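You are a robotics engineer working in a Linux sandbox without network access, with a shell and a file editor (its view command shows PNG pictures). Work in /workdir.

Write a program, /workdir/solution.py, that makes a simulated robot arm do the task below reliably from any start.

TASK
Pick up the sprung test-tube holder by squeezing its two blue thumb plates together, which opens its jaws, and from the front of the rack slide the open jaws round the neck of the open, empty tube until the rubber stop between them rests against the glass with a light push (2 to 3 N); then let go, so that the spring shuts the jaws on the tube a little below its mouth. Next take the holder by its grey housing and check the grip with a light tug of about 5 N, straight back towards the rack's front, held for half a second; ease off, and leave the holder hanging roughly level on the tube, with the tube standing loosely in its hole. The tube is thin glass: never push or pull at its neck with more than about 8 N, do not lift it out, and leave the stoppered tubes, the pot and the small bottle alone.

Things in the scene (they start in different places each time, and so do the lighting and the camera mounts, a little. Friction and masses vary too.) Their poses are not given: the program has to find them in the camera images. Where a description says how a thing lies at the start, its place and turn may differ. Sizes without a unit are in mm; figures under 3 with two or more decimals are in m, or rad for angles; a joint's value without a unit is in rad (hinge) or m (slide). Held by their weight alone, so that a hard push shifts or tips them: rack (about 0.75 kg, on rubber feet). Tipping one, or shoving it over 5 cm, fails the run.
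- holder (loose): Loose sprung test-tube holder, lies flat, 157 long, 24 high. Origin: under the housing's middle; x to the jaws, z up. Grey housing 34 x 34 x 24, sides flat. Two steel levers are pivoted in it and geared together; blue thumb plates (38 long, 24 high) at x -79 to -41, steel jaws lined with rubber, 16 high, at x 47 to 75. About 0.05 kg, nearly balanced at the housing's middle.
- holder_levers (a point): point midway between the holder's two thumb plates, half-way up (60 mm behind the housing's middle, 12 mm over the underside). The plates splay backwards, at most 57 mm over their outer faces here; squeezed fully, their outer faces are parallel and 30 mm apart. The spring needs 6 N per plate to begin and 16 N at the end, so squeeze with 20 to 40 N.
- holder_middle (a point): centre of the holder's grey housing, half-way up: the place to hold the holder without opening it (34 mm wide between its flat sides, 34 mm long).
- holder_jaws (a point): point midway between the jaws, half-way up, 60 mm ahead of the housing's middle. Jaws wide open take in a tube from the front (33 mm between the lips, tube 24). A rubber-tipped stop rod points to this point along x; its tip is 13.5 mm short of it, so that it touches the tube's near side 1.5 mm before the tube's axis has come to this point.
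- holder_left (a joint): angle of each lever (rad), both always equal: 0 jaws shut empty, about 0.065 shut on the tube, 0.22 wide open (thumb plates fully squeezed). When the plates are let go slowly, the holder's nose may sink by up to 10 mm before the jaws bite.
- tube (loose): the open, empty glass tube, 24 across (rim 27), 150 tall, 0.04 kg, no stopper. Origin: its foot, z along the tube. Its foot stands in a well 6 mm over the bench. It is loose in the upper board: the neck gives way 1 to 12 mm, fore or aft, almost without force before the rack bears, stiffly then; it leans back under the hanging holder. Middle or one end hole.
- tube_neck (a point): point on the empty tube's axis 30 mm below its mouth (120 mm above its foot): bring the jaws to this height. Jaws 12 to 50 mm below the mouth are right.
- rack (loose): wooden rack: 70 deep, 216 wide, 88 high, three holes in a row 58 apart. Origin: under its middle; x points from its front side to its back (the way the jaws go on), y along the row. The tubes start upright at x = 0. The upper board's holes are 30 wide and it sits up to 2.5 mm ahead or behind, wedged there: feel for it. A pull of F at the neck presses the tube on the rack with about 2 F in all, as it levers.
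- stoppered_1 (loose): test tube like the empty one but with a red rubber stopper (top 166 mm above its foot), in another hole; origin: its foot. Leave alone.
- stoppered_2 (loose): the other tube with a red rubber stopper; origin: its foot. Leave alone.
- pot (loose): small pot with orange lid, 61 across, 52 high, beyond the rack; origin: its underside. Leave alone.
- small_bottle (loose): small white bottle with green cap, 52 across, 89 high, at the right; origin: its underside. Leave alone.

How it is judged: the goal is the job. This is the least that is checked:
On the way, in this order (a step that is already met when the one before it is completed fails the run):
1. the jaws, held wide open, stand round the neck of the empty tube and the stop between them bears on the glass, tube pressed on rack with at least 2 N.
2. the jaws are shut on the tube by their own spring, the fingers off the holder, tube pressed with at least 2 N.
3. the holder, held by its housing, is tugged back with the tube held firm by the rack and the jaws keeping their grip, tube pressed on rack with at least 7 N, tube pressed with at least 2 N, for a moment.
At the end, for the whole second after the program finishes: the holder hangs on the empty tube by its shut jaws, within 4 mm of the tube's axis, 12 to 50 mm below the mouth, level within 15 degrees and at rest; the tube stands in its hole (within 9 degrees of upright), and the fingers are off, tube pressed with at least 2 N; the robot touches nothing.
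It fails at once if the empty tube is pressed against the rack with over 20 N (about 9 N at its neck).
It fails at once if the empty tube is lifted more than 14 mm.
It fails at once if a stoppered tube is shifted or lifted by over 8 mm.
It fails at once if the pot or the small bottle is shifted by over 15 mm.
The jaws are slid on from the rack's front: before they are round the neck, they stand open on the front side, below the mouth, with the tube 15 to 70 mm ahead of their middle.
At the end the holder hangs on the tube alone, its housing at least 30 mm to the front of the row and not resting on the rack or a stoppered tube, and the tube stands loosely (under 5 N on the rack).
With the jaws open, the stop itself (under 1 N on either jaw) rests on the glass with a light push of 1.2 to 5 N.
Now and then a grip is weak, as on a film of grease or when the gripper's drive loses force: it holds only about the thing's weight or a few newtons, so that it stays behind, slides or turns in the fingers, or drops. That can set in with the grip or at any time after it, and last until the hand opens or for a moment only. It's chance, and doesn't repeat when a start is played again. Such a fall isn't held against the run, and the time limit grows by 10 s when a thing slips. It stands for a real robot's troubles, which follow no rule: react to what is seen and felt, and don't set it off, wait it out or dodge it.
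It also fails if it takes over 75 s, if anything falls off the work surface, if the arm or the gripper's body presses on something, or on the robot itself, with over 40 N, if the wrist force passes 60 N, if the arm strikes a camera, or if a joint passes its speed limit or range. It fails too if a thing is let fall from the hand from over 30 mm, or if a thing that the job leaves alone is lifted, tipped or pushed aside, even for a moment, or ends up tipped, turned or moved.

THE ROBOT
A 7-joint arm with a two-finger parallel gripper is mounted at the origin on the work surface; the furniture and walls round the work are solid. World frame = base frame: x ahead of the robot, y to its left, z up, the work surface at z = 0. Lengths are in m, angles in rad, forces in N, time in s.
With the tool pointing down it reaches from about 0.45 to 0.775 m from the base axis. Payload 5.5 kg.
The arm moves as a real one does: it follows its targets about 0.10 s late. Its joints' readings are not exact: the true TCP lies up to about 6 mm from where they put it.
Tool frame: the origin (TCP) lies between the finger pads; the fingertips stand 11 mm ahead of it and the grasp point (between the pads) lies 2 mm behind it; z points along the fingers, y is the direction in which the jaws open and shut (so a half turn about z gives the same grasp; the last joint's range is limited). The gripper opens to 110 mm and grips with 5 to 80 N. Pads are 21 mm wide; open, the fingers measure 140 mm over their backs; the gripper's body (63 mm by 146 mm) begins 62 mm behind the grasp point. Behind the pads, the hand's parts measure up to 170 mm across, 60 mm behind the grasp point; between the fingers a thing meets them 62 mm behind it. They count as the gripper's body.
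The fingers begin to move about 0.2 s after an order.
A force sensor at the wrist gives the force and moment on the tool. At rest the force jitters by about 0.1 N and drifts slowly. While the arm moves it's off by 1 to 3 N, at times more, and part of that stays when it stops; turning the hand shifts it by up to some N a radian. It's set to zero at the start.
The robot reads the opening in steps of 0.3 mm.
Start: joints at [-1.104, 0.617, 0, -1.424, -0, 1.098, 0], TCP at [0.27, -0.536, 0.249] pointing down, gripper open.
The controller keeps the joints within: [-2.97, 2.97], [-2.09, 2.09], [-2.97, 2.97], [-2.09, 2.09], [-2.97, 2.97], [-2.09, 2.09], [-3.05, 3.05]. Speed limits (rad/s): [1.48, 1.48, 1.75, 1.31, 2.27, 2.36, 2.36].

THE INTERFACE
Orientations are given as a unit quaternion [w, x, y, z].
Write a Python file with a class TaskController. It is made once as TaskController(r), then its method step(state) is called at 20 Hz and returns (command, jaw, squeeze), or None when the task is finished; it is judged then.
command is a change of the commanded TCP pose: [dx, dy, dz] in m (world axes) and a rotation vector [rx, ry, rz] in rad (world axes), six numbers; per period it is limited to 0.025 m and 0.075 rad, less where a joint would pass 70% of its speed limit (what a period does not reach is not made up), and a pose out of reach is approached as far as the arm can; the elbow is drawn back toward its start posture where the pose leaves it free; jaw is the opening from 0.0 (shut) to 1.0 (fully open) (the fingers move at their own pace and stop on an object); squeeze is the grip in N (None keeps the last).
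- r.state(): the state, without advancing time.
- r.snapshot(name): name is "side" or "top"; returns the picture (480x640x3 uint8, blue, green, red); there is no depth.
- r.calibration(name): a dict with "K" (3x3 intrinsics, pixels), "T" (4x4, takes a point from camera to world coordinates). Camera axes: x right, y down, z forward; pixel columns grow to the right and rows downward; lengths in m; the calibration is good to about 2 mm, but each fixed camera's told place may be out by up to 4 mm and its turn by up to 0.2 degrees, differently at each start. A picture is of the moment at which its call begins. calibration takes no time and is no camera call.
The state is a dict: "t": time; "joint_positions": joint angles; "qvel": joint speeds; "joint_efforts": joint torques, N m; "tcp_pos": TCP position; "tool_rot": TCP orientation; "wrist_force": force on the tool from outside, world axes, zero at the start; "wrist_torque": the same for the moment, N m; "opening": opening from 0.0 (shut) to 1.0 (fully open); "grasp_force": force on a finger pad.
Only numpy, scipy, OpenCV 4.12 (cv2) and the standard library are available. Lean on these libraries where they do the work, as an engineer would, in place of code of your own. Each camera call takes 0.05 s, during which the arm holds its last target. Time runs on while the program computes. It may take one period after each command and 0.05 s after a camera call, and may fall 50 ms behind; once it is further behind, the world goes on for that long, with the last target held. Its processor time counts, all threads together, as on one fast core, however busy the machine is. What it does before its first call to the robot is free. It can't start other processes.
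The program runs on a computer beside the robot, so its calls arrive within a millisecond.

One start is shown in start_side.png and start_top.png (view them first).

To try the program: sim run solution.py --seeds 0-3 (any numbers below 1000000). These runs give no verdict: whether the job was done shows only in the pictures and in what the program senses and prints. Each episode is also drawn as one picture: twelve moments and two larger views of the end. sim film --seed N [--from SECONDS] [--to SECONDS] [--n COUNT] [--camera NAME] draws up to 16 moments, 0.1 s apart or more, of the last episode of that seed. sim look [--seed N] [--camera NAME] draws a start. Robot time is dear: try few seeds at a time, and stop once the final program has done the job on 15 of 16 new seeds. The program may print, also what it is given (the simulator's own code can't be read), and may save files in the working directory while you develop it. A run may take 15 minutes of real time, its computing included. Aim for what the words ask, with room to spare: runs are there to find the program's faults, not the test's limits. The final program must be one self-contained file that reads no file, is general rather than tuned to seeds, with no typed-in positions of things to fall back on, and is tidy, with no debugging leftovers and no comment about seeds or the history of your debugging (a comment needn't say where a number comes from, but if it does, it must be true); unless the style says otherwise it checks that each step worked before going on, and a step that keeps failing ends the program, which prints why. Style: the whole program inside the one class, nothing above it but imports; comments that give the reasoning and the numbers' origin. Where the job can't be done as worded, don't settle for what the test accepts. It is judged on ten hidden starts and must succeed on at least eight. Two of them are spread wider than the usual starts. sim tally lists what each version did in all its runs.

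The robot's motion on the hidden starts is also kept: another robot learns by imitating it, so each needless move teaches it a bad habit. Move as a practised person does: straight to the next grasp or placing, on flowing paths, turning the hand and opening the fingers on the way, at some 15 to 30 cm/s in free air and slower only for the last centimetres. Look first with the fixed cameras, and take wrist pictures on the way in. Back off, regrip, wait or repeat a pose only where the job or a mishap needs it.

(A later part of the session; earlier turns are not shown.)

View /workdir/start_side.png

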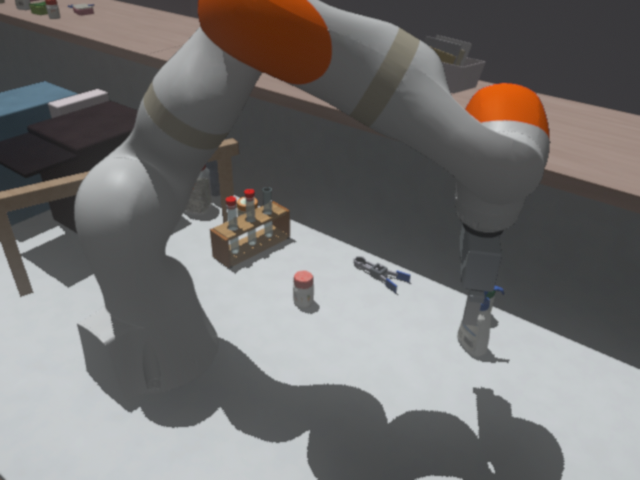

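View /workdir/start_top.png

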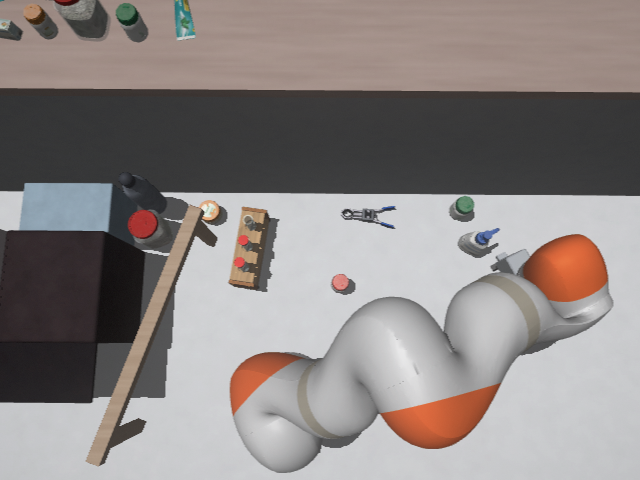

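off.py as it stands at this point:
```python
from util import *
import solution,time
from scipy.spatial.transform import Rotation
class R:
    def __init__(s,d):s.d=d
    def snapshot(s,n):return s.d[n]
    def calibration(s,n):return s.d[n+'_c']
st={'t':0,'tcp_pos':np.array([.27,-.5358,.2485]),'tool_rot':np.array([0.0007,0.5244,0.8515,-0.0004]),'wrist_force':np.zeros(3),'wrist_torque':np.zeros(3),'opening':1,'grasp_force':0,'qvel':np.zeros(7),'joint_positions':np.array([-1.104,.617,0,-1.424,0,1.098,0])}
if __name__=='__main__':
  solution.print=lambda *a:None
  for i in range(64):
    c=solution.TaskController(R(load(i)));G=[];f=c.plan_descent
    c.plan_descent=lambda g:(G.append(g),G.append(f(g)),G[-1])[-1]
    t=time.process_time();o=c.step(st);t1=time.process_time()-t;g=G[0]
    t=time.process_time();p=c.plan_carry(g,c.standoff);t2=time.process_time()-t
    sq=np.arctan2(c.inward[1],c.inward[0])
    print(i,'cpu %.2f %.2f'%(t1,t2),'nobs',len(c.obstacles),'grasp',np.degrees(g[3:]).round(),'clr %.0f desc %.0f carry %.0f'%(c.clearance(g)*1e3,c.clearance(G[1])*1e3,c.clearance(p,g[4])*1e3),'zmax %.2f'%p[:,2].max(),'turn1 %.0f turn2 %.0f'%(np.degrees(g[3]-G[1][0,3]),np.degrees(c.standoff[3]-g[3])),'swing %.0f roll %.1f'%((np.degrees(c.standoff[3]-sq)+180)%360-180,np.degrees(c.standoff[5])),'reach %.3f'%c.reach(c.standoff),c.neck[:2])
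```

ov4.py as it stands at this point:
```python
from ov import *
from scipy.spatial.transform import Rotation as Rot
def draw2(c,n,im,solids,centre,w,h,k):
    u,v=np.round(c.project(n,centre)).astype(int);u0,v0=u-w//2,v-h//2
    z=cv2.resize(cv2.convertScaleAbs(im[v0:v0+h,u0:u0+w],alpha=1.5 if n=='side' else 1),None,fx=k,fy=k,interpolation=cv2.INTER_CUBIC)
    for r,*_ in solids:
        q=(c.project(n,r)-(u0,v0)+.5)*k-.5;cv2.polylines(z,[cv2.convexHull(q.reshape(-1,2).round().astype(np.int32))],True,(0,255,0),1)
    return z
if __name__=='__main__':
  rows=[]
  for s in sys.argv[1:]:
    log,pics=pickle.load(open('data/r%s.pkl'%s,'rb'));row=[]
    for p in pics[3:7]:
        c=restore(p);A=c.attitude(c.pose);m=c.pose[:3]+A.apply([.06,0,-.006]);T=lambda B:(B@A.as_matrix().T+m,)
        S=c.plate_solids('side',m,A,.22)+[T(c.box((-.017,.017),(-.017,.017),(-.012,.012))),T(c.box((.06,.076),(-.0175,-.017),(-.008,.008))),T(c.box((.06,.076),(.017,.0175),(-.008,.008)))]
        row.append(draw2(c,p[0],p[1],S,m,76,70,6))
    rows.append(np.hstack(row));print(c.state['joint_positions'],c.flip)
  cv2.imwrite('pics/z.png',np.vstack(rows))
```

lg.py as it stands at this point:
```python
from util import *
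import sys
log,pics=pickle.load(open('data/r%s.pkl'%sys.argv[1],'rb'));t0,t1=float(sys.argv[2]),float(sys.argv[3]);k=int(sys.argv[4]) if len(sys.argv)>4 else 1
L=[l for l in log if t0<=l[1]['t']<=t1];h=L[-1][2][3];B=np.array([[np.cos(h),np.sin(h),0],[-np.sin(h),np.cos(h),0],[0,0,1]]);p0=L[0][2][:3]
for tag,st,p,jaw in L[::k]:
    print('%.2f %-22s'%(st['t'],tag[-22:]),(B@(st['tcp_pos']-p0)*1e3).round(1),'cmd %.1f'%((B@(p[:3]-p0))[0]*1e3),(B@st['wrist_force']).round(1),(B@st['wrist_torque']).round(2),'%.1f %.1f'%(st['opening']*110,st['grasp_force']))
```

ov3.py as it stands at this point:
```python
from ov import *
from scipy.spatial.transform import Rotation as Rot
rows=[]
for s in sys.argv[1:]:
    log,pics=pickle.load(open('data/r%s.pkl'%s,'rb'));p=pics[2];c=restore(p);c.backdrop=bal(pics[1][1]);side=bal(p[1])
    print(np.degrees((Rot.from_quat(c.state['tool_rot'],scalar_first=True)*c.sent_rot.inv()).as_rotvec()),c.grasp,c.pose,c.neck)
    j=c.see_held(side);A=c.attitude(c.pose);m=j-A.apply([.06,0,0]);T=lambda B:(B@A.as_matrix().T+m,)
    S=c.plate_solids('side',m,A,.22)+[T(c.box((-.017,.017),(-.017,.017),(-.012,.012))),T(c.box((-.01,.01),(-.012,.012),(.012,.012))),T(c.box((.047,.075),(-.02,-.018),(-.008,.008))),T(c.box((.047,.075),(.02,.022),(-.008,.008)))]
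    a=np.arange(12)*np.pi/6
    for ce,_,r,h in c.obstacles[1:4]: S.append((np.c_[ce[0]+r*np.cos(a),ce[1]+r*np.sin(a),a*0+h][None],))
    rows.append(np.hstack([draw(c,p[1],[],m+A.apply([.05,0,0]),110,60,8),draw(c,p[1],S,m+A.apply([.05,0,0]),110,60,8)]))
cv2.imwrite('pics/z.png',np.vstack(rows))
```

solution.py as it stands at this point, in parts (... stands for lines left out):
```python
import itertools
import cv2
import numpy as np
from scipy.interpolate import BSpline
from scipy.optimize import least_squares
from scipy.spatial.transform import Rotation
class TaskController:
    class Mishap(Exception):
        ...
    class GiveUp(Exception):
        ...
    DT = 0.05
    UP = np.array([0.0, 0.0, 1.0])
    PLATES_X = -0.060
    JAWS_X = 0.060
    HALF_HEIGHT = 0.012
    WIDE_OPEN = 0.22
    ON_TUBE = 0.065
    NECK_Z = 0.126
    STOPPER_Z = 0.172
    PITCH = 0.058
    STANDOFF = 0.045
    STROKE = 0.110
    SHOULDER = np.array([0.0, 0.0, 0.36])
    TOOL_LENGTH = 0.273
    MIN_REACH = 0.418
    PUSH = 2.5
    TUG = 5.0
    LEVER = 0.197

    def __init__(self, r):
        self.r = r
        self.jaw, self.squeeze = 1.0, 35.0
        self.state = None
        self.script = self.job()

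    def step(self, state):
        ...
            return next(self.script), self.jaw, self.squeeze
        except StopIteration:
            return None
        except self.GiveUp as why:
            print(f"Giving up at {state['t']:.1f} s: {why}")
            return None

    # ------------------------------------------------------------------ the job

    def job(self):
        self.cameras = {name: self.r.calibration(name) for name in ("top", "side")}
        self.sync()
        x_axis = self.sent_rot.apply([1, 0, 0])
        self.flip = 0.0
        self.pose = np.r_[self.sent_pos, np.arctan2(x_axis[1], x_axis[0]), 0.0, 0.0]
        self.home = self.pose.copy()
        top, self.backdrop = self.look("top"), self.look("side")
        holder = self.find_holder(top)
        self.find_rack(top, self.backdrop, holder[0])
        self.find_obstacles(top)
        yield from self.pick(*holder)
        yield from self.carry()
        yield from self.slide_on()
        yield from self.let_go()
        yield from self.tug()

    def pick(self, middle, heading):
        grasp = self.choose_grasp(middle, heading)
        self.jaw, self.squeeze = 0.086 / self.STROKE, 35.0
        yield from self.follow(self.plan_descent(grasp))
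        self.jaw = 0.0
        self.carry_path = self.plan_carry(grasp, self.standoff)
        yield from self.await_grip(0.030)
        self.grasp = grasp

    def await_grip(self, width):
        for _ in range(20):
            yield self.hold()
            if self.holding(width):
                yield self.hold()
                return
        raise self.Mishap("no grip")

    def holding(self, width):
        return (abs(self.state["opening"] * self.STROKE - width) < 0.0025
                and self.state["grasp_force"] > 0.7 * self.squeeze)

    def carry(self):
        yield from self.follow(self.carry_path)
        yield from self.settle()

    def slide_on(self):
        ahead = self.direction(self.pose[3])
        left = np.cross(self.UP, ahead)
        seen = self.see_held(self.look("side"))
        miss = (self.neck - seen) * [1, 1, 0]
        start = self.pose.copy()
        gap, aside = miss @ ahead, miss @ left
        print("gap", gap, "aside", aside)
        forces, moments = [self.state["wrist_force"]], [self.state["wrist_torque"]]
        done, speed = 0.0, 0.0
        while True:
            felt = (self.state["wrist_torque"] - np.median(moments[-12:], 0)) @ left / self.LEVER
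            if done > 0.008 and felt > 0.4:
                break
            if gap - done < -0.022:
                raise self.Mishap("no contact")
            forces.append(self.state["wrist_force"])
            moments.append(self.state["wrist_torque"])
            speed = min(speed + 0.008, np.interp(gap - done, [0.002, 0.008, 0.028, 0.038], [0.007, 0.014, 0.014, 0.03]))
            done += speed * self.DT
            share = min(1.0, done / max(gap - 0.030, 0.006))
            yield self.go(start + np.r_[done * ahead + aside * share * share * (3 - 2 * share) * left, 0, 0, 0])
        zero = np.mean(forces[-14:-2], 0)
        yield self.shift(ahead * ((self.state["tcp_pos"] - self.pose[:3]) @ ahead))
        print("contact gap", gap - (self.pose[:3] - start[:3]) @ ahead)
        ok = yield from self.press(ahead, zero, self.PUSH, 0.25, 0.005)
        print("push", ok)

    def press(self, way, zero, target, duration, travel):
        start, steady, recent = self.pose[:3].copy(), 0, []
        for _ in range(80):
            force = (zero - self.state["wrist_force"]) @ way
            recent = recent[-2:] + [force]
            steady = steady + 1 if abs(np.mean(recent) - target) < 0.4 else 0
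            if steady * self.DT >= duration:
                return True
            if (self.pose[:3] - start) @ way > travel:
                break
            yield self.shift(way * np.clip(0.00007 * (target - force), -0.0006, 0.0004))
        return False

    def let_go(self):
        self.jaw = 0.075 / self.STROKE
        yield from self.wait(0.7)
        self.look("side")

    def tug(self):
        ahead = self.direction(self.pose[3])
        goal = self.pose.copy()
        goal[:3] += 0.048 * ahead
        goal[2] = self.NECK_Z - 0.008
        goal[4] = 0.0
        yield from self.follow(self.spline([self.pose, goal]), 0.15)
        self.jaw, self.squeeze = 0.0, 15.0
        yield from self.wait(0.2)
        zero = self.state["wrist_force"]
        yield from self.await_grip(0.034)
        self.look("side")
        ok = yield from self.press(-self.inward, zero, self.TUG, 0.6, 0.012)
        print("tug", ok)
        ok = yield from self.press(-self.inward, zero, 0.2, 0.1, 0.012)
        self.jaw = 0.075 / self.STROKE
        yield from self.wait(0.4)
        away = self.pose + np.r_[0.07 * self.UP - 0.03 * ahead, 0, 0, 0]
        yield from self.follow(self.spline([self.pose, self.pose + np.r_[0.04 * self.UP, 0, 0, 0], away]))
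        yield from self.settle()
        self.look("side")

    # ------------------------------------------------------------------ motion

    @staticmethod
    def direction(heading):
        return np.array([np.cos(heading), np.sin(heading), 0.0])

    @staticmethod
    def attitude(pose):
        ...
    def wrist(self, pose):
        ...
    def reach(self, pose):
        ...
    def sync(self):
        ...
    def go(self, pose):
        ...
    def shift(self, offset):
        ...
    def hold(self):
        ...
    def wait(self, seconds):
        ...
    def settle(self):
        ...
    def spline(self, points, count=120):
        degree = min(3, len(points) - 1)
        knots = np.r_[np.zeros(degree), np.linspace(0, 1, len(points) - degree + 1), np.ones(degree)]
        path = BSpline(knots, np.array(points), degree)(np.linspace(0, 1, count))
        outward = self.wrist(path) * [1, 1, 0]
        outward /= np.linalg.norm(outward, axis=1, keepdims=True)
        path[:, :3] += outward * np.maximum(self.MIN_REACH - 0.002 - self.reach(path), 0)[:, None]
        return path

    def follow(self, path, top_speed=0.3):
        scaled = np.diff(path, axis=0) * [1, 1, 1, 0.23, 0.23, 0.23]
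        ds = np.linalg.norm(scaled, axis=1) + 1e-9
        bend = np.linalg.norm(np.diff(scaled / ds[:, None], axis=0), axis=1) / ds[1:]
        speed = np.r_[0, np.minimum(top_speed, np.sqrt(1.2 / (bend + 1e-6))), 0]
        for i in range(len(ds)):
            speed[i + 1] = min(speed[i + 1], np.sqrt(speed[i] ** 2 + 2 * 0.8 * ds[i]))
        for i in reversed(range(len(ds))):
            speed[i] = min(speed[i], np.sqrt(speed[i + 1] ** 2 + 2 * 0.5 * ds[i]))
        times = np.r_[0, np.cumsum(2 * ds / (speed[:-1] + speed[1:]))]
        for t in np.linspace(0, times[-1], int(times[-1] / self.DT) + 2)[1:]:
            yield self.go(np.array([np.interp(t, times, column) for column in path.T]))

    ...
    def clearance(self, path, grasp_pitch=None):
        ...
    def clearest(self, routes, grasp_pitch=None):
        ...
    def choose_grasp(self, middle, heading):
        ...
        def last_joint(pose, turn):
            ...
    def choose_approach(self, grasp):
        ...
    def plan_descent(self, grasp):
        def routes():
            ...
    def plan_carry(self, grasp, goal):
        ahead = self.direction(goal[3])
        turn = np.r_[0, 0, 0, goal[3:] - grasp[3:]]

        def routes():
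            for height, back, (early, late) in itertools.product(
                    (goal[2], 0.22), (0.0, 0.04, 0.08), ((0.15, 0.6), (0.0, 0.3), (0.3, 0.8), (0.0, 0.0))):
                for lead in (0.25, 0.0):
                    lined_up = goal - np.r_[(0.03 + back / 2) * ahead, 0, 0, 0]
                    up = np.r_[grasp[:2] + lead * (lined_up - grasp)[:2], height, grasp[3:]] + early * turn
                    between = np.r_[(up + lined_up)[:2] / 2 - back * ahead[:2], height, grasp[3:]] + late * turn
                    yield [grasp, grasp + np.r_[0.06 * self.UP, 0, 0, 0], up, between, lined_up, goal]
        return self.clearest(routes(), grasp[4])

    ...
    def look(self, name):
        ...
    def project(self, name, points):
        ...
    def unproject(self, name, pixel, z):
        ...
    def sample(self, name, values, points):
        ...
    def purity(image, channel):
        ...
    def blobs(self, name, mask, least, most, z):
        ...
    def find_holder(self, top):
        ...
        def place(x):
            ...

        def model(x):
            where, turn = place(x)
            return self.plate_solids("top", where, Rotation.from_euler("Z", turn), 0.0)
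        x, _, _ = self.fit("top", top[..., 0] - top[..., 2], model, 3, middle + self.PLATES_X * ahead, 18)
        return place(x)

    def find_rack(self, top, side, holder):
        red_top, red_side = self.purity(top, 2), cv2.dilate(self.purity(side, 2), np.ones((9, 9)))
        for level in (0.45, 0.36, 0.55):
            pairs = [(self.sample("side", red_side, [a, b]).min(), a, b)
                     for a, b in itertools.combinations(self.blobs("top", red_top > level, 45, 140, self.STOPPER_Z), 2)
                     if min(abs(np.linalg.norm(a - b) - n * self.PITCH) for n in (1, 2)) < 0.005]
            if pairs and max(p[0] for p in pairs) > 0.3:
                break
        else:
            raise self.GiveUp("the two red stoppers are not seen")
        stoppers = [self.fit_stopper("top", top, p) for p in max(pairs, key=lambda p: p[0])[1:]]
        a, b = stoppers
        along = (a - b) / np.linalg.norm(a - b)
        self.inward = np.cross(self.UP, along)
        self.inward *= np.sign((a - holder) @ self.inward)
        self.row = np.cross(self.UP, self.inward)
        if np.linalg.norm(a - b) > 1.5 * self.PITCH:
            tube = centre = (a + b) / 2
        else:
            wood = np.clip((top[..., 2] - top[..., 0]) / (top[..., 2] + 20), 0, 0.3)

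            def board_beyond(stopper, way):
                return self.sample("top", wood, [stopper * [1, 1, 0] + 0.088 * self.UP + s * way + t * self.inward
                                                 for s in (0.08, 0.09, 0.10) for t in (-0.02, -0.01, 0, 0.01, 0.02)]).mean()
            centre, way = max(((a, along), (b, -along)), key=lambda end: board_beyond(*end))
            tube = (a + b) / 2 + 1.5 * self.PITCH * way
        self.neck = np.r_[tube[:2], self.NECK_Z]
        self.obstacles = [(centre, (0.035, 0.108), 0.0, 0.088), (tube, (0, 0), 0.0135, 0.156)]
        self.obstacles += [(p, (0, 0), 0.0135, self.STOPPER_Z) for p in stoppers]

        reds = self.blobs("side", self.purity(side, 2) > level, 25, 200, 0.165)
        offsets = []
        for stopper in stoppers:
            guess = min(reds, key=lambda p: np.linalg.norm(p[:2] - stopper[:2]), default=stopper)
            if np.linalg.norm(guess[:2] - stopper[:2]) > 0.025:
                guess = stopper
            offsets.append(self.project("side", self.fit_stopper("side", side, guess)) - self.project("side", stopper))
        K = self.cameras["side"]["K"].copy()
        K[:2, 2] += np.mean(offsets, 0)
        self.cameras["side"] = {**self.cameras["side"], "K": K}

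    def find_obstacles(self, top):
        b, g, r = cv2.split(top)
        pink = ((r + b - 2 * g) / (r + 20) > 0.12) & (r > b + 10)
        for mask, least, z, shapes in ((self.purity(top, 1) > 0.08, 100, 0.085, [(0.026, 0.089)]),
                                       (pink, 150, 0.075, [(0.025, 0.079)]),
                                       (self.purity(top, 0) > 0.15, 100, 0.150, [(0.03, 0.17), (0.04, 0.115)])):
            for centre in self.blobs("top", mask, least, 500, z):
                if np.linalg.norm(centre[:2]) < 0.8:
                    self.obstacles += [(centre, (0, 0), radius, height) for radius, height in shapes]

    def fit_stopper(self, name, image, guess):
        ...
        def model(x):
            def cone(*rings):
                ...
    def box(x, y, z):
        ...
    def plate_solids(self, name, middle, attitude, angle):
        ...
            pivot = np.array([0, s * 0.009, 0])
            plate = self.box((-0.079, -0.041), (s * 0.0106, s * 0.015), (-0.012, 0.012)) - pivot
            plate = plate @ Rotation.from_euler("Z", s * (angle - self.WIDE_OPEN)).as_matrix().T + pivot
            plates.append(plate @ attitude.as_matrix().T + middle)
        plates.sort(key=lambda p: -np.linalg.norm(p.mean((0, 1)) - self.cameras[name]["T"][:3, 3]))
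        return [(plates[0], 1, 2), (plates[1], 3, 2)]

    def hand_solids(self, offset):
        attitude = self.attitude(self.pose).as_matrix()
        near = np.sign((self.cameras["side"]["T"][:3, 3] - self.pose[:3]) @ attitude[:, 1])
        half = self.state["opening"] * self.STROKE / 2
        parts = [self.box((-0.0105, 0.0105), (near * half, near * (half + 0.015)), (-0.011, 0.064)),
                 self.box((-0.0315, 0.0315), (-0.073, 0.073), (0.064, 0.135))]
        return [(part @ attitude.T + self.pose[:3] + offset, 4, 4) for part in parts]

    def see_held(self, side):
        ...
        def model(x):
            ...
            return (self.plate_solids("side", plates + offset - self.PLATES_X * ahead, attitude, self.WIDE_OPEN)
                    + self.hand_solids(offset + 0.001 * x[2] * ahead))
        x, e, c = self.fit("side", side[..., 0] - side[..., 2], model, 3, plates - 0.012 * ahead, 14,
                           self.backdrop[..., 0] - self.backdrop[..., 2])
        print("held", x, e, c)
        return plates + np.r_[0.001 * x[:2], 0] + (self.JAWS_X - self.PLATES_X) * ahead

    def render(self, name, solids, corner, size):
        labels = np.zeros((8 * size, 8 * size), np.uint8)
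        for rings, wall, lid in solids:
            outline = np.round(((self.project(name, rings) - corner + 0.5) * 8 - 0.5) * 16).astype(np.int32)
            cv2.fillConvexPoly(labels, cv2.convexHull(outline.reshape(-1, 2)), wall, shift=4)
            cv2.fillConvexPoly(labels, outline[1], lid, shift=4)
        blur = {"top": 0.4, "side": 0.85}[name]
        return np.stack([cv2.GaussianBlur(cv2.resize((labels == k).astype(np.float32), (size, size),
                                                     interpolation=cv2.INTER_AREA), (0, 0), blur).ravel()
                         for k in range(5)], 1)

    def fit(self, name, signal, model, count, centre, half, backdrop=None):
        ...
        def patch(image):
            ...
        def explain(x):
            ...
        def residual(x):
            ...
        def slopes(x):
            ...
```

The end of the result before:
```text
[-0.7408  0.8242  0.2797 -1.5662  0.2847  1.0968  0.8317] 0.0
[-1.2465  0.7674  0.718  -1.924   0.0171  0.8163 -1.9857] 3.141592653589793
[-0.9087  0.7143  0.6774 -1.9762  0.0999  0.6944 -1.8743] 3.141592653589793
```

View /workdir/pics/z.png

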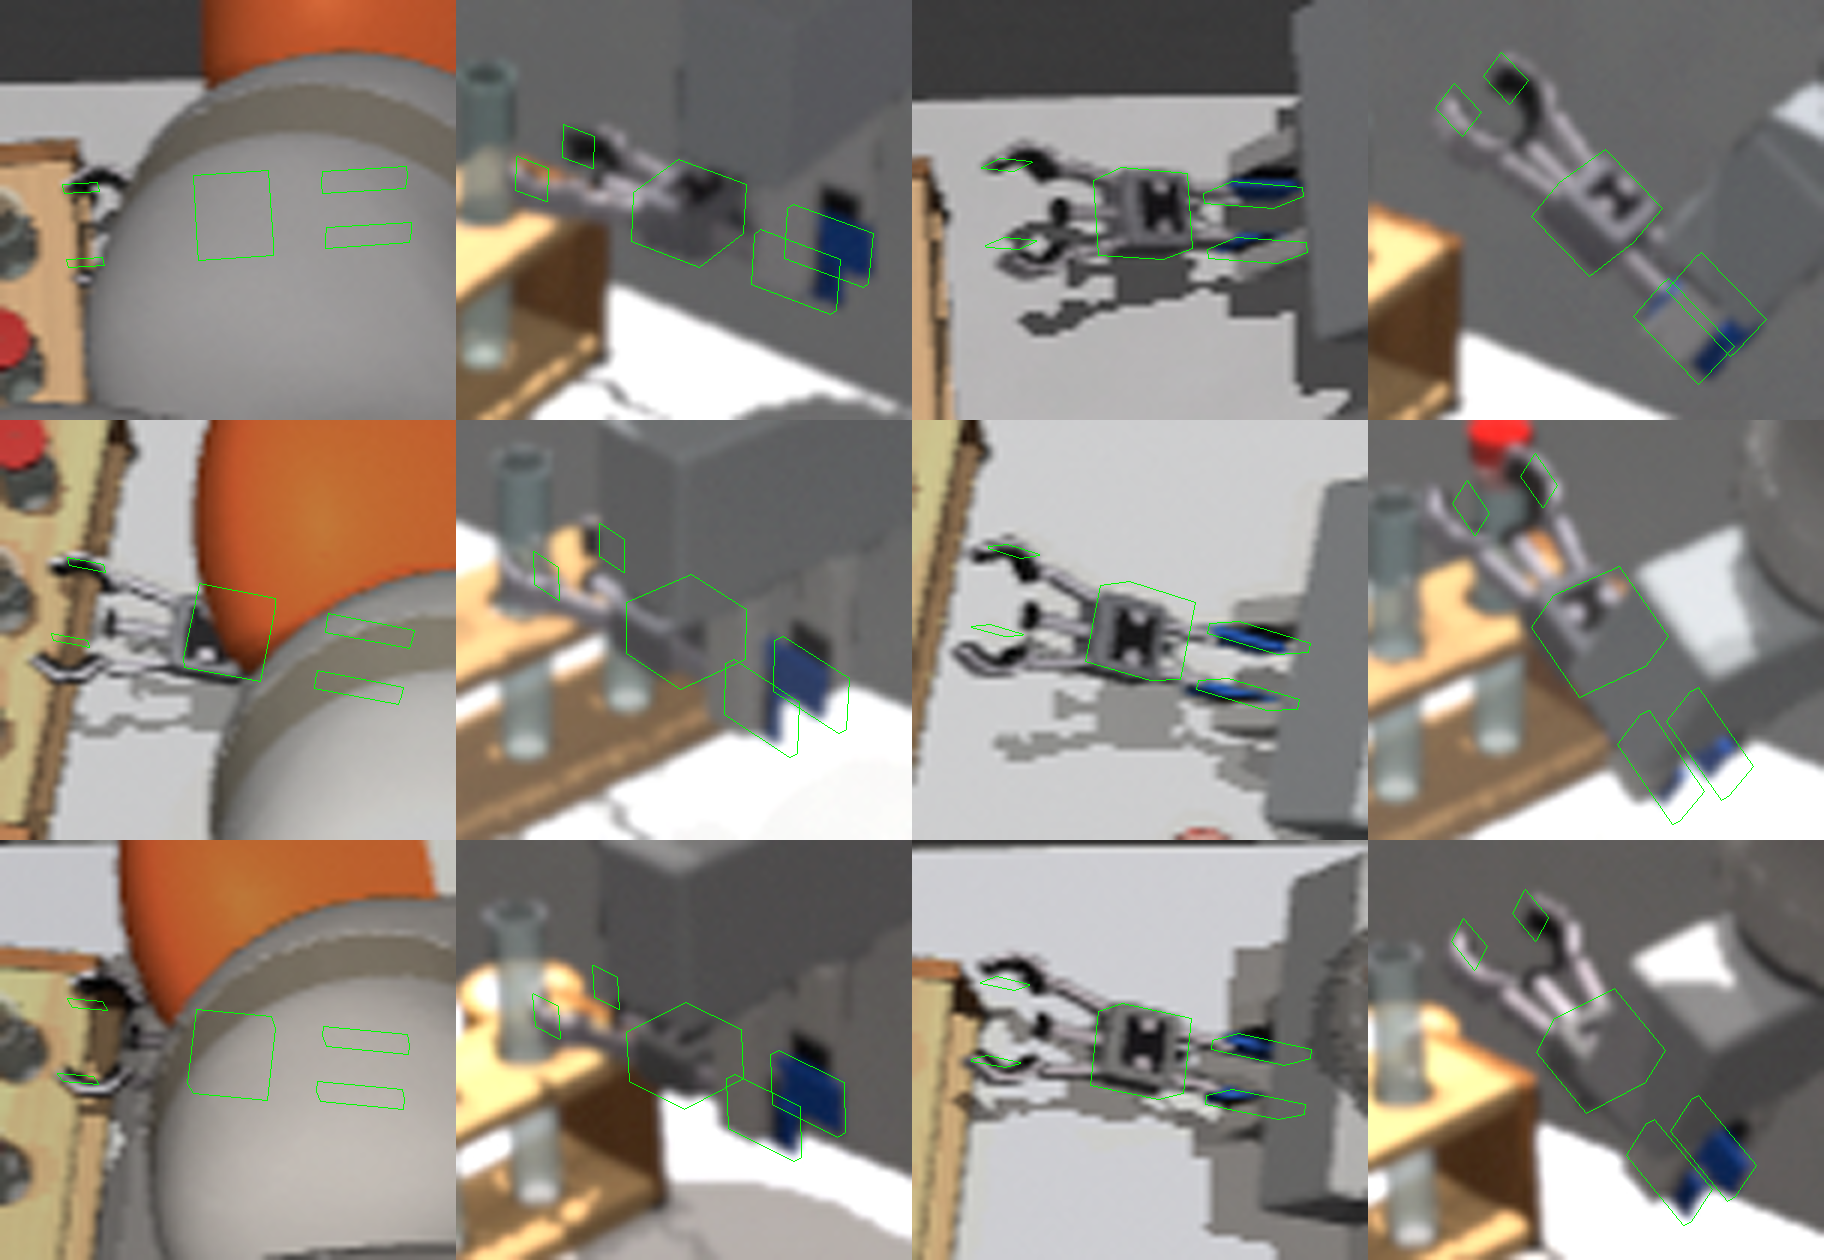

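```bash
cd /workdir; cat > kin.py <<'E'
from off import *
AX=np.array([[0,0,1],[0,1,0],[0,0,1],[0,-1,0],[0,0,1],[0,1,0],[0,0,1]],float);OFF=[0,.36,0,.42,0,.40,0]
Q0=np.array([-1.104,.617,0,-1.424,0,1.098,0])
def fk(q):
    R=np.eye(3);p=np.zeros(3);P=[];A=[]
    for i in range(7):
        p=p+R[:,2]*OFF[i];P.append(p);A.append(R@AX[i]);R=R@Rotation.from_rotvec(AX[i]*q[i]).as_matrix()
    t=p+R[:,2]*.273;P=np.array(P);A=np.array(A)
    return t,R,P,np.r_[np.cross(A,t-P).T,A.T]
def stepq(q,pos,rot,gain=.02):
    for it in range(3):
        t,R,P,J=fk(q);e=np.r_[pos-t,Rotation.from_matrix(rot@R.T).as_rotvec()];Ji=np.linalg.pinv(J)
        q=q+Ji@e+(gain*(np.eye(7)-Ji@J)@(Q0-q) if it==0 else 0)
    return q
def vis(q,eye,pt):
    t,R,P,J=fk(q);S,E,W=P[1],P[3],P[5];m=9
    for a,b,r0,r1 in((S,E,.085,.085),(E,W,.085,.072),(W,t-R[:,2]*.15,.075,.045)):
        u=np.linspace(0,1,12)[:,None];C=a+(b-a)*u;d=(eye-pt)/np.linalg.norm(eye-pt);v=C-pt
        m=min(m,(np.linalg.norm(v-np.outer(v@d,d),axis=1)-(r0+(r1-r0)*u[:,0])).min())
    return m
if __name__=='__main__':
  for s in(0,3,4,5):
    log,pics=pickle.load(open('data/r%d.pkl'%s,'rb'))
    print(fk(log[0][1]['joint_positions'])[0],log[0][1]['tcp_pos'])
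    for g in(.01,.02,.03):
        q=Q0.copy();o=[]
        for i,l in enumerate(log[:200]):
            st=l[1];q=stepq(q,st['tcp_pos'],Rotation.from_quat(st['tool_rot'],scalar_first=True).as_matrix(),g)
            if i%25==0:o.append(q[2])
        print(g,np.array(o))
    print('real',np.array([l[1]['joint_positions'][2] for l in log[:200:25]]))
    if s:
      for p in (pics[3],pics[5]):
        st=p[3]['state'];A=solution.TaskController.attitude(p[3]['pose']);print('vis',[round(vis(st['joint_positions'],p[3]['cameras']['top']['T'][:3,3],st['tcp_pos']+A.apply([x,0,0])),3) for x in(.06,.12)])
E
python3 kin.py
```

```text
[ 0.27   -0.5358  0.248 ] [ 0.27   -0.5358  0.2485]
0.01 [ 0.     -0.0621 -0.1133 -0.1107  0.2773  0.6346  0.6489  0.6506]
0.02 [ 0.     -0.0616 -0.1314 -0.1685  0.2316  0.6073  0.6334  0.6424]
0.03 [ 0.     -0.0612 -0.1476 -0.2079  0.214   0.605   0.637   0.6472]
real [ 0.     -0.0523 -0.0724  0.0163  0.3754  0.603   0.5083  0.4048]
[ 0.27   -0.5358  0.248 ] [ 0.27   -0.5358  0.2485]
0.01 [ 0.     -0.1446 -0.175  -0.1525 -0.0643  0.1336 -0.0795 -0.08  ]
0.02 [ 0.     -0.1453 -0.1974 -0.1957 -0.0929  0.1169 -0.0899 -0.0875]
0.03 [ 0.     -0.1459 -0.2165 -0.2208 -0.1007  0.1181 -0.0879 -0.086 ]
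real [-0.     -0.1223 -0.1042  0.0121  0.0762  0.2536  0.021   0.0153]
vis [np.float64(-0.042), np.float64(-0.006)]
vis [np.float64(0.075), np.float64(0.108)]
[ 0.27   -0.5358  0.248 ] [ 0.27   -0.5358  0.2485]
0.01 [ 0.     -0.0308 -0.0637  0.1298  0.5334  0.7871  0.9405  0.6737]
0.02 [ 0.     -0.0313 -0.081   0.1007  0.5159  0.7823  0.9528  0.6875]
0.03 [ 0.     -0.0319 -0.0956  0.0836  0.5122  0.787   0.9678  0.6978]
real [ 0.     -0.0259 -0.0276  0.1855  0.4942  0.6435  0.6838  0.323 ]
vis [np.float64(-0.014), np.float64(0.03)]
vis [np.float64(0.082), np.float64(0.13)]
[ 0.27   -0.5358  0.248 ] [ 0.27   -0.5358  0.2485]
0.01 [0.     0.2286 0.2346 0.4827 0.6619 0.9788 0.679  0.6823]
0.02 [0.     0.2296 0.2417 0.4949 0.677  0.997  0.7023 0.6992]
0.03 [0.     0.2305 0.2474 0.5024 0.6851 1.0078 0.712  0.7029]
real [0.     0.1927 0.1319 0.2716 0.3607 0.6758 0.2538 0.2075]
vis [np.float64(-0.036), np.float64(0.007)]
vis [np.float64(0.07), np.float64(0.119)]
```

```bash
cd /workdir; sed -i 's/@(Q0-q) if/@((Q0-q)*[0,0,1,0,1,0,0]) if/; s/for g in(.01,.02,.03)/for g in(.03,.05,.08)/' kin.py; python3 kin.py | head -10; cat > kin2.py <<'E'
from kin import *
solution.print=lambda *a:None
for tilt,back,down in((15,.02,.02),(20,.02,.025),(25,.02,.03),(20,.04,.025)):
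  V=[];Q=[]
  for i in range(0,64):
    d=load(i);c=solution.TaskController(R(d));G=[];f=c.plan_descent
    c.plan_descent=lambda g:(G.append(g),G.append(f(g)),G[-1])[-1]
    c.step(st);g=G[0];look=c.standoff+np.r_[-back*c.direction(c.standoff[3]),0,0,0];look[2]-=down;look[4]=-np.radians(tilt)
    q=Q0.copy();mx=0
    for path in(G[1],c.plan_carry(g,look)):
        for _ in list(c.follow(path)) and itertools.chain(c.follow(path),c.wait(.4)) if 0 else __import__('itertools').chain(c.follow(path),c.wait(.4)):
            q=stepq(q,c.sent_pos,c.sent_rot.as_matrix(),.05);mx=max(mx,abs(q[2]))
    A=c.attitude(c.pose);V.append([vis(q,d['top_c']['T'][:3,3],c.pose[:3]+A.apply([x,0,0])) for x in(.045,.12)]);Q.append([mx,q[6]])
  V=np.array(V);print(tilt,back,np.sort(V[:,0])[:8],np.argsort(V[:,0])[:5],np.sort(V[:,1])[:3],np.abs(Q).max(0))
E
OMP_NUM_THREADS=1 OPENBLAS_NUM_THREADS=1 python3 kin2.py
```

```text
[ 0.27   -0.5358  0.248 ] [ 0.27   -0.5358  0.2485]
0.03 [ 0.     -0.0512 -0.0635  0.0368  0.3542  0.514   0.3388  0.2181]
0.05 [ 0.     -0.045  -0.0504  0.0557  0.3163  0.3996  0.196   0.0936]
0.08 [ 0.     -0.0375 -0.0369  0.0682  0.2606  0.2815  0.0884  0.0271]
real [ 0.     -0.0523 -0.0724  0.0163  0.3754  0.603   0.5083  0.4048]
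[ 0.27   -0.5358  0.248 ] [ 0.27   -0.5358  0.2485]
0.03 [ 0.     -0.1203 -0.0901  0.0419  0.0926  0.2682  0.0311  0.0205]
0.05 [ 0.     -0.1074 -0.0655  0.0745  0.0886  0.2534  0.0165  0.0084]
0.08 [ 0.     -0.0914 -0.0414  0.0924  0.0679  0.2348  0.0055  0.0022]
real [-0.     -0.1223 -0.1042  0.0121  0.0762  0.2536  0.021   0.0153]
15 0.02 [-0.0319 -0.0287 -0.0286 -0.0248 -0.0216 -0.0208 -0.0182 -0.0132] [41 45  1 14 60] [-0.0018  0.0052  0.0061] [0.6829 2.2017]
20 0.02 [-0.0189 -0.0137 -0.0129 -0.0093 -0.0042 -0.0028 -0.      0.0066] [41 45  1 14 60] [0.0101 0.0187 0.0208] [0.7835 2.244 ]
25 0.02 [-0.0066  0.0003  0.0021  0.0058  0.0127  0.0143  0.0177  0.0258] [41 45  1 14 60] [0.021  0.0311 0.0344] [0.8715 2.2792]
20 0.04 [-0.0191 -0.0139 -0.0128 -0.0095 -0.0043 -0.0028 -0.0008  0.0066] [41 45  1 14 60] [0.0094 0.018  0.0205] [0.78   2.2662]
```

```bash
cd /workdir; cp solution.py v1.py; python3 - <<'E'
s=open('solution.py').read()
a=s.index("    # ------------------------------------------------------------------ the job");b=s.index("    # ------------------------------------------------------------------ motion")
s=s[:a]+'''    # ------------------------------------------------------------------ the job

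    def job(self):
        self.cameras = {name: self.r.calibration(name) for name in ("top", "side")}
        self.sync()
        x_axis = self.sent_rot.apply([1, 0, 0])
        self.flip = 0.0
        self.pose = np.r_[self.sent_pos, np.arctan2(x_axis[1], x_axis[0]), 0.0, 0.0]
        self.home = self.pose.copy()
        self.backdrop = {name: self.look(name) for name in ("top", "side")}
        self.find_rack()
        self.find_obstacles()
        yield from self.pick(*self.find_holder(self.backdrop["top"]))
        yield from self.present()
        yield from self.slide_on()
        yield from self.let_go()
        yield from self.tug()

    def pick(self, middle, heading):
        grasp = self.choose_grasp(middle, heading)
        self.jaw, self.squeeze = 0.086 / self.STROKE, 35.0
        yield from self.follow(self.plan_descent(grasp))
        self.jaw = 0.0
        self.grasp = grasp
        self.grip_pitch, self.grip_height = grasp[4], grasp[2] - self.HALF_HEIGHT
        yield from self.await_grip(0.030)

    def await_grip(self, width):
        for _ in range(20):
            yield self.hold()
            if self.holding(width):
                yield self.hold()
                return
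        raise self.Mishap("no grip")

    def holding(self, width):
        return (abs(self.state["opening"] * self.STROKE - width) < 0.003
                and self.state["grasp_force"] > 0.7 * self.squeeze)

    def present(self):
        yield from self.follow(self.plan_carry(self.pose, self.viewpoint()))
        yield from self.settle()
        self.see_held(self.look("top"), self.look("side"))

    def viewpoint(self):
        pose = self.standoff - np.r_[0.02 * self.direction(self.standoff[3]) + 0.025 * self.UP, 0, 0, 0]
        pose[4] = -np.radians(28)
        return self.reachable(pose[None])[0]

    def slide_on(self):
        ahead = self.direction(self.standoff[3])
        left = np.cross(self.UP, ahead)
        goal = self.standoff.copy()
        goal[3] -= self.held_yaw
        goal[4] = self.grip_pitch - self.held_pitch
        goal[:3] = self.neck - self.attitude(goal).apply(self.held_jaws)
        goal[:3] -= (self.held_error + (self.attitude(goal) * self.attitude(self.pose).inv()).apply(self.held_error)) / 2

        def at(gap):
            return goal - np.r_[gap * ahead, 0, 0, 0]
        gap, speed = self.STANDOFF, 0.035
        yield from self.follow(self.spline([self.pose, at(gap + 0.016), at(gap + 0.008), at(gap)]), end_speed=speed)
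        forces, moments = [], []
        while True:
            forces.append(self.state["wrist_force"])
            moments.append(self.state["wrist_torque"])
            felt = (moments[-1] - np.median(moments[-14:], 0)) @ left / self.LEVER
            if gap < 0.031 and felt > 0.4:
                break
            if gap < -0.020:
                raise self.Mishap("no contact")
            speed = np.interp(gap, [0.000, 0.008, 0.028, 0.045], [0.008, 0.014, 0.015, 0.035])
            gap -= speed * self.DT
            yield self.go(at(gap))
        zero = np.mean(forces[-16:-3], 0)
        yield self.shift(ahead * ((self.state["tcp_pos"] - self.pose[:3]) @ ahead))
        print("contact gap", (goal - self.pose)[:3] @ ahead)
        ok = yield from self.press(ahead, zero, self.PUSH, 0.25, 0.002)
        self.lean = (self.pose - goal)[:3] @ ahead
        self.seat = goal
        print("push", ok, self.state["wrist_force"] - zero)

    def press(self, way, zero, target, duration, travel):
        start, steady, recent = self.pose[:3].copy(), 0, []
        for _ in range(80):
            force = (zero - self.state["wrist_force"]) @ way
            recent = recent[-2:] + [force]
            steady = steady + 1 if abs(np.mean(recent) - target) < 0.3 else 0
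            if steady * self.DT >= duration:
                return True
            if (self.pose[:3] - start) @ way > travel:
                break
            yield self.shift(way * np.clip(0.00008 * (target - force), -0.0006, 0.0004))
        return False

    def let_go(self):
        self.jaw = 0.075 / self.STROKE
        yield from self.wait(0.7)
        self.look("side")

'''+s[b:]
s=s.replace("PUSH = 2.5","PUSH = 2.3")
s=s.replace('''        path = BSpline(knots, np.array(points), degree)(np.linspace(0, 1, count))
''','''        return self.reachable(BSpline(knots, np.array(points), degree)(np.linspace(0, 1, count)))

    def reachable(self, path):
''')
s=s.replace("def follow(self, path, top_speed=0.3):","def follow(self, path, top_speed=0.3, end_speed=0.0):").replace("(bend + 1e-6))), 0]","(bend + 1e-6))), end_speed]")
s=s.replace("return self.clearest(routes(), grasp[4])","return self.clearest(routes(), self.grip_pitch)")
s=s.replace('''        turn = np.r_[0, 0, 0, goal[3:] - grasp[3:]]
''','''        turn = np.r_[0, 0, 0, goal[3] - grasp[3], 0, goal[5] - grasp[5]]
''')
s=s.replace("(goal[2], 0.22)","(self.NECK_Z + 0.005, 0.22)")
s=s.replace("lined_up = goal - np.r_[(0.03 + back / 2) * ahead, 0, 0, 0]","lined_up = goal - np.r_[(0.015 + back / 2) * ahead - 0.01 * self.UP, 0, (goal[4] - grasp[4]) / 3, 0]")
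# rack
s=s.replace('''    def find_rack(self, top, side, holder):
''','''    def find_rack(self):
        top, side = self.backdrop["top"], self.backdrop["side"]
''').replace("self.inward *= np.sign((a - holder) @ self.inward)","self.inward *= np.sign((a - self.home[:3]) @ self.inward)")
s=s.replace('''    def find_obstacles(self, top):
''','''    def find_obstacles(self):
        top = self.backdrop["top"]
''')
a=s.index("    def hand_solids");b=s.index("    def render")
s=s[:a]+'''    def holder_solids(self, name, middle, attitude):
        """The wide-open holder without its plates, far parts first."""
        def bar(p, q, thickness, half_height):
            p, q = np.array(p), np.array(q)
            across = np.array([p[1] - q[1], q[0] - p[0]]) * thickness / 2 / np.linalg.norm(q - p)
            return np.array([[np.r_[corner, z] for corner in (p - across, q - across, q + across, p + across)]
                             for z in (-half_height, half_height)])
        black, steel, grey = (1, 1), (2, 3), (4, 5)
        if self.parts is None:
            self.parts = [(bar((17, 0), (42, 0), 5, 2.5), steel), (bar((42, 0), (46.5, 0), 7, 3.5), black)]
            for s in (1, -1):
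                swing = Rotation.from_euler("Z", s * self.WIDE_OPEN).as_matrix().T
                for p, q, thickness, half_height, shade in (
                        ((18, 10), (46, 10), 5, 5, steel), ((46, 6), (60, 14), 3.5, 8, steel),
                        ((60, 14), (77, 4.5), 3.5, 8, steel), ((47, 3), (60, 11), 2.4, 8, black),
                        ((60, 11), (75, 2), 2.4, 8, black)):
                    shut = bar((p[0], s * p[1]), (q[0], s * q[1]), thickness, half_height)
                    self.parts.append(((shut - [0, 9 * s, 0]) @ swing + [0, 9 * s, 0], shade))
                self.parts.append((bar((-41, 12.5 * s), (-17, 12.5 * s), 4.5, 5), steel))
            self.parts += [(bar((-17, 0), (17, 0), 34, 12), grey), (self.box((-10, 10), (-11.5, 11.5), (12, 12)), black)]
            self.parts += [(self.box((-3, 3), (6 * s, 12 * s), (12, 12)), steel) for s in (1, -1)]
        rings = 0.001 * np.array([part for part, _ in self.parts]) @ attitude.as_matrix().T + middle
        depth = np.linalg.norm(rings.mean((1, 2)) - self.cameras[name]["T"][:3, 3], axis=1)
        depth[-3:] = depth[-4]
        return [(rings[i], *self.parts[i][1]) for i in np.argsort(-depth, kind="stable")]

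    def hand_solids(self, offset):
        attitude = self.attitude(self.pose).as_matrix()
        near = np.sign((self.cameras["side"]["T"][:3, 3] - self.pose[:3]) @ attitude[:, 1])
        half = self.state["opening"] * self.STROKE / 2
        parts = [self.box((-0.0105, 0.0105), (near * half, near * (half + 0.015)), (-0.011, 0.064)),
                 self.box((-0.0315, 0.0315), (-0.073, 0.073), (0.064, 0.135))]
        return [(part @ attitude.T + self.pose[:3] + offset, 6, 6) for part in parts]

    def see_held(self, top, side):
        hand = self.attitude(self.pose)
        images = {"top": top, "side": side}
        size = 49

        def turn(x):
            return Rotation.from_euler("ZY", [0.012 * x[2], 0.012 * x[3] - self.grip_pitch])

        def point(x, along):
            return turn(x).apply([along - self.PLATES_X, 0, -self.grip_height])

        def place(x, along):
            return self.pose[:3] + np.r_[0.001 * x[:2], 0] + hand.apply(point(x, along))

        def cover(name, x, corner):
            solids = self.holder_solids(name, place(x, 0), hand * turn(x)) + self.hand_solids(np.r_[0.001 * x[:2], 0])
            return self.render(name, solids, corner, size, 4)

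        def fine(image):
            return image - cv2.GaussianBlur(image, (0, 0), 2.5)

        def patch(image, corner, margin=0):
            span = size + 2 * margin
            return cv2.getRectSubPix(image, (span, span), tuple(corner + size // 2)).mean(2)

        def corner_for(name, x):
            return np.round(self.project(name, place(x, 0.03))) - size // 2

        def misfit(name, x, corner):
            layers = cover(name, x, corner)
            layers[..., 0] *= patch(self.backdrop[name], corner) / 100
            layers = fine(layers).reshape(size * size, -1)
            seen = fine(patch(images[name], corner)).ravel()
            shades = nnls(layers.T @ layers + 1e-3 * np.eye(7), layers.T @ seen)[0] if 0 else np.linalg.solve(layers.T @ layers + 1e-3 * np.eye(7), layers.T @ seen)
            return (layers @ shades - seen) / seen.std(), shades

        shades = np.float32([1.0, 0.15, 0.35, 0.85, 0.3, 0.6, 0.45])
        guesses = []
        for pitch in (-15, -10, -5, 0, 5, 10, 15, 20):
            tries = []
            for yaw in (-4.5, 0, 4.5):
                x = np.array([0.0, 0.0, yaw, pitch])
                corner = corner_for("top", x)
                scores = cv2.matchTemplate(fine(np.log(patch(top, corner, 6) + 10)),
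                                           fine(np.log(cover("top", x, corner) @ shades + 0.05)), cv2.TM_CCOEFF_NORMED)
                _, score, _, spot = cv2.minMaxLoc(scores)
                centre = place(x, 0.03)
                moved = self.unproject("top", self.project("top", centre) + spot - 6, centre[2])
                x[:2] = 1000 * (moved - centre)[:2]
                tries.append((score, x))
            guesses.append(max(tries, key=lambda t: t[0]))
        print(np.round([g[0] for g in guesses], 2))
        sides = [1 - misfit("side", x, corner_for("side", x))[0].var() for _, x in guesses]
        print(np.round(sides, 2))
        score, x = guesses[int(np.argmax([g[0] + s for g, s in zip(guesses, sides)]))]
        corners = {name: corner_for(name, x) for name in images}
        x = self.minimise(lambda x: np.concatenate([misfit(name, x, corners[name])[0] for name in images]), x)
        print("held", x, score, [(misfit(name, x, corners[name])[0].var().round(2), misfit(name, x, corners[name])[1].round()) for name in images])
        self.held_x = x
        self.held_yaw, self.held_pitch = 0.012 * x[2:]
        self.held_jaws, self.held_error = point(x, self.JAWS_X), np.r_[0.001 * x[:2], 0]
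        self.held_solids = {n: self.holder_solids(n, place(x, 0), hand * turn(x)) for n in images}

    @staticmethod
    def minimise(residual, start):
        def slopes(x):
            return np.stack([residual(x + e) - residual(x - e) for e in 0.5 * np.eye(len(start))], 1)
        return least_squares(residual, start, slopes, method="lm", x_scale=1.0, max_nfev=8, ftol=2e-3).x

    def render(self, name, solids, corner, size, fineness):
        labels = np.zeros((fineness * size, fineness * size), np.uint8)
        for rings, wall, lid in solids:
            outline = np.round(((self.project(name, rings) - corner + 0.5) * fineness - 0.5) * 16).astype(np.int32)
            cv2.fillConvexPoly(labels, cv2.convexHull(outline.reshape(-1, 2)), wall, shift=4)
            cv2.fillConvexPoly(labels, outline[1], lid, shift=4)
        layers = [cv2.resize((labels == k).astype(np.float32), (size, size), interpolation=cv2.INTER_AREA) for k in range(7)]
        return cv2.GaussianBlur(cv2.merge(layers), (0, 0), {"top": 0.4, "side": 0.85}[name])

    def fit(self, name, signal, model, count, centre, half, backdrop=None):
        size = 2 * half + 1
        middle = np.round(self.project(name, centre))

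        def patch(image):
            return cv2.getRectSubPix(image, (size, size), tuple(middle)).ravel()
        seen = patch(signal)

        def explain(x):
            cover = self.render(name, model(x), middle - half, size, 8).reshape(size * size, -1)
            if backdrop is not None:
                cover = np.c_[cover, cover[:, 0] * patch(backdrop)]
            shades = np.linalg.solve(cover.T @ cover + 1e-2 * np.eye(cover.shape[1]), cover.T @ seen)
            return cover @ shades - seen, shades
        x = self.minimise(lambda x: explain(x)[0], np.zeros(count))
        error, shades = explain(x)
        return x, error.std() / (seen.std() + 1e-6), shades
'''
s=s.replace("        self.state = None\n","        self.state = None\n        self.parts = None\n")
open('solution.py','w').write(s)
E
cat > ov5.py <<'E'
from ov4 import *
import time
rows=[]
for s in sys.argv[2:]:
    log,pics=pickle.load(open('data/r%s.pkl'%s,'rb'));k=int(sys.argv[1]);c=restore(pics[k]);c.parts=None
    c.backdrop={'top':bal(pics[0][1]),'side':bal(pics[1][1])}
    if not hasattr(c,'grip_pitch'):c.grip_pitch,c.grip_height=0,.006
    t=time.process_time();c.see_held(bal(pics[k][1]),bal(pics[k+1][1]));print(s,'cpu',time.process_time()-t)
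    j=c.attitude(c.pose).apply(c.held_jaws)+c.held_error;l=np.cross(c.UP,c.direction(c.pose[3]));print('aside',-j@l*1e3)
    m=c.pose[:3]+.7*j
    rows.append(np.hstack([draw2(c,p[0],p[1],S,m,56,46,8) for p in pics[k:k+2] for S in([],c.held_solids[p[0]])]))
cv2.imwrite('pics/z.png',np.vstack(rows))
E
OMP_NUM_THREADS=1 OPENBLAS_NUM_THREADS=1 python3 ov5.py 5 3 4 5
```

View /workdir/pics/z.png

```text
[0.45 0.49 0.57 0.53 0.57 0.5  0.53 0.51]
[0.28 0.3  0.42 0.78 0.55 0.34 0.32 0.39]
held [ 3.4632 -1.9565  4.0049  1.4262] 0.5347384214401245 [(np.float64(0.55), array([ 97.,  75.,  99., 153., 120., 138.,   0.])), (np.float64(0.16), array([ 96.,  27.,  63., 131.,  44.,  96.,  81.]))]
3 cpu 0.21808512800000002
aside -2.3990960266497736
[0.58 0.66 0.69 0.69 0.64 0.65 0.67 0.69]
[0.46 0.51 0.65 0.68 0.53 0.49 0.43 0.36]
held [ 0.4947  7.8542  4.1905 -0.9811] 0.68574059009552 [(np.float64(0.38), array([103.,  66., 113., 164.,  99., 139., 221.])), (np.float64(0.26), array([102.,  30.,  66., 132.,  44.,  78.,  54.]))]
4 cpu 0.23597907400000007
aside -7.3317357171344755
[0.56 0.57 0.65 0.66 0.57 0.66 0.62 0.6 ]
[0.33 0.37 0.48 0.61 0.8  0.73 0.52 0.51]
held [ 1.3111  0.4766 -2.4266  6.8536] 0.6619998216629028 [(np.float64(0.46), array([ 98.,  55., 103., 172.,  98., 144.,   0.])), (np.float64(0.18), array([ 96.,  25.,  53., 178.,  53., 135., 102.]))]
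5 cpu 0.2848103260000001
aside 4.71618960703526
```

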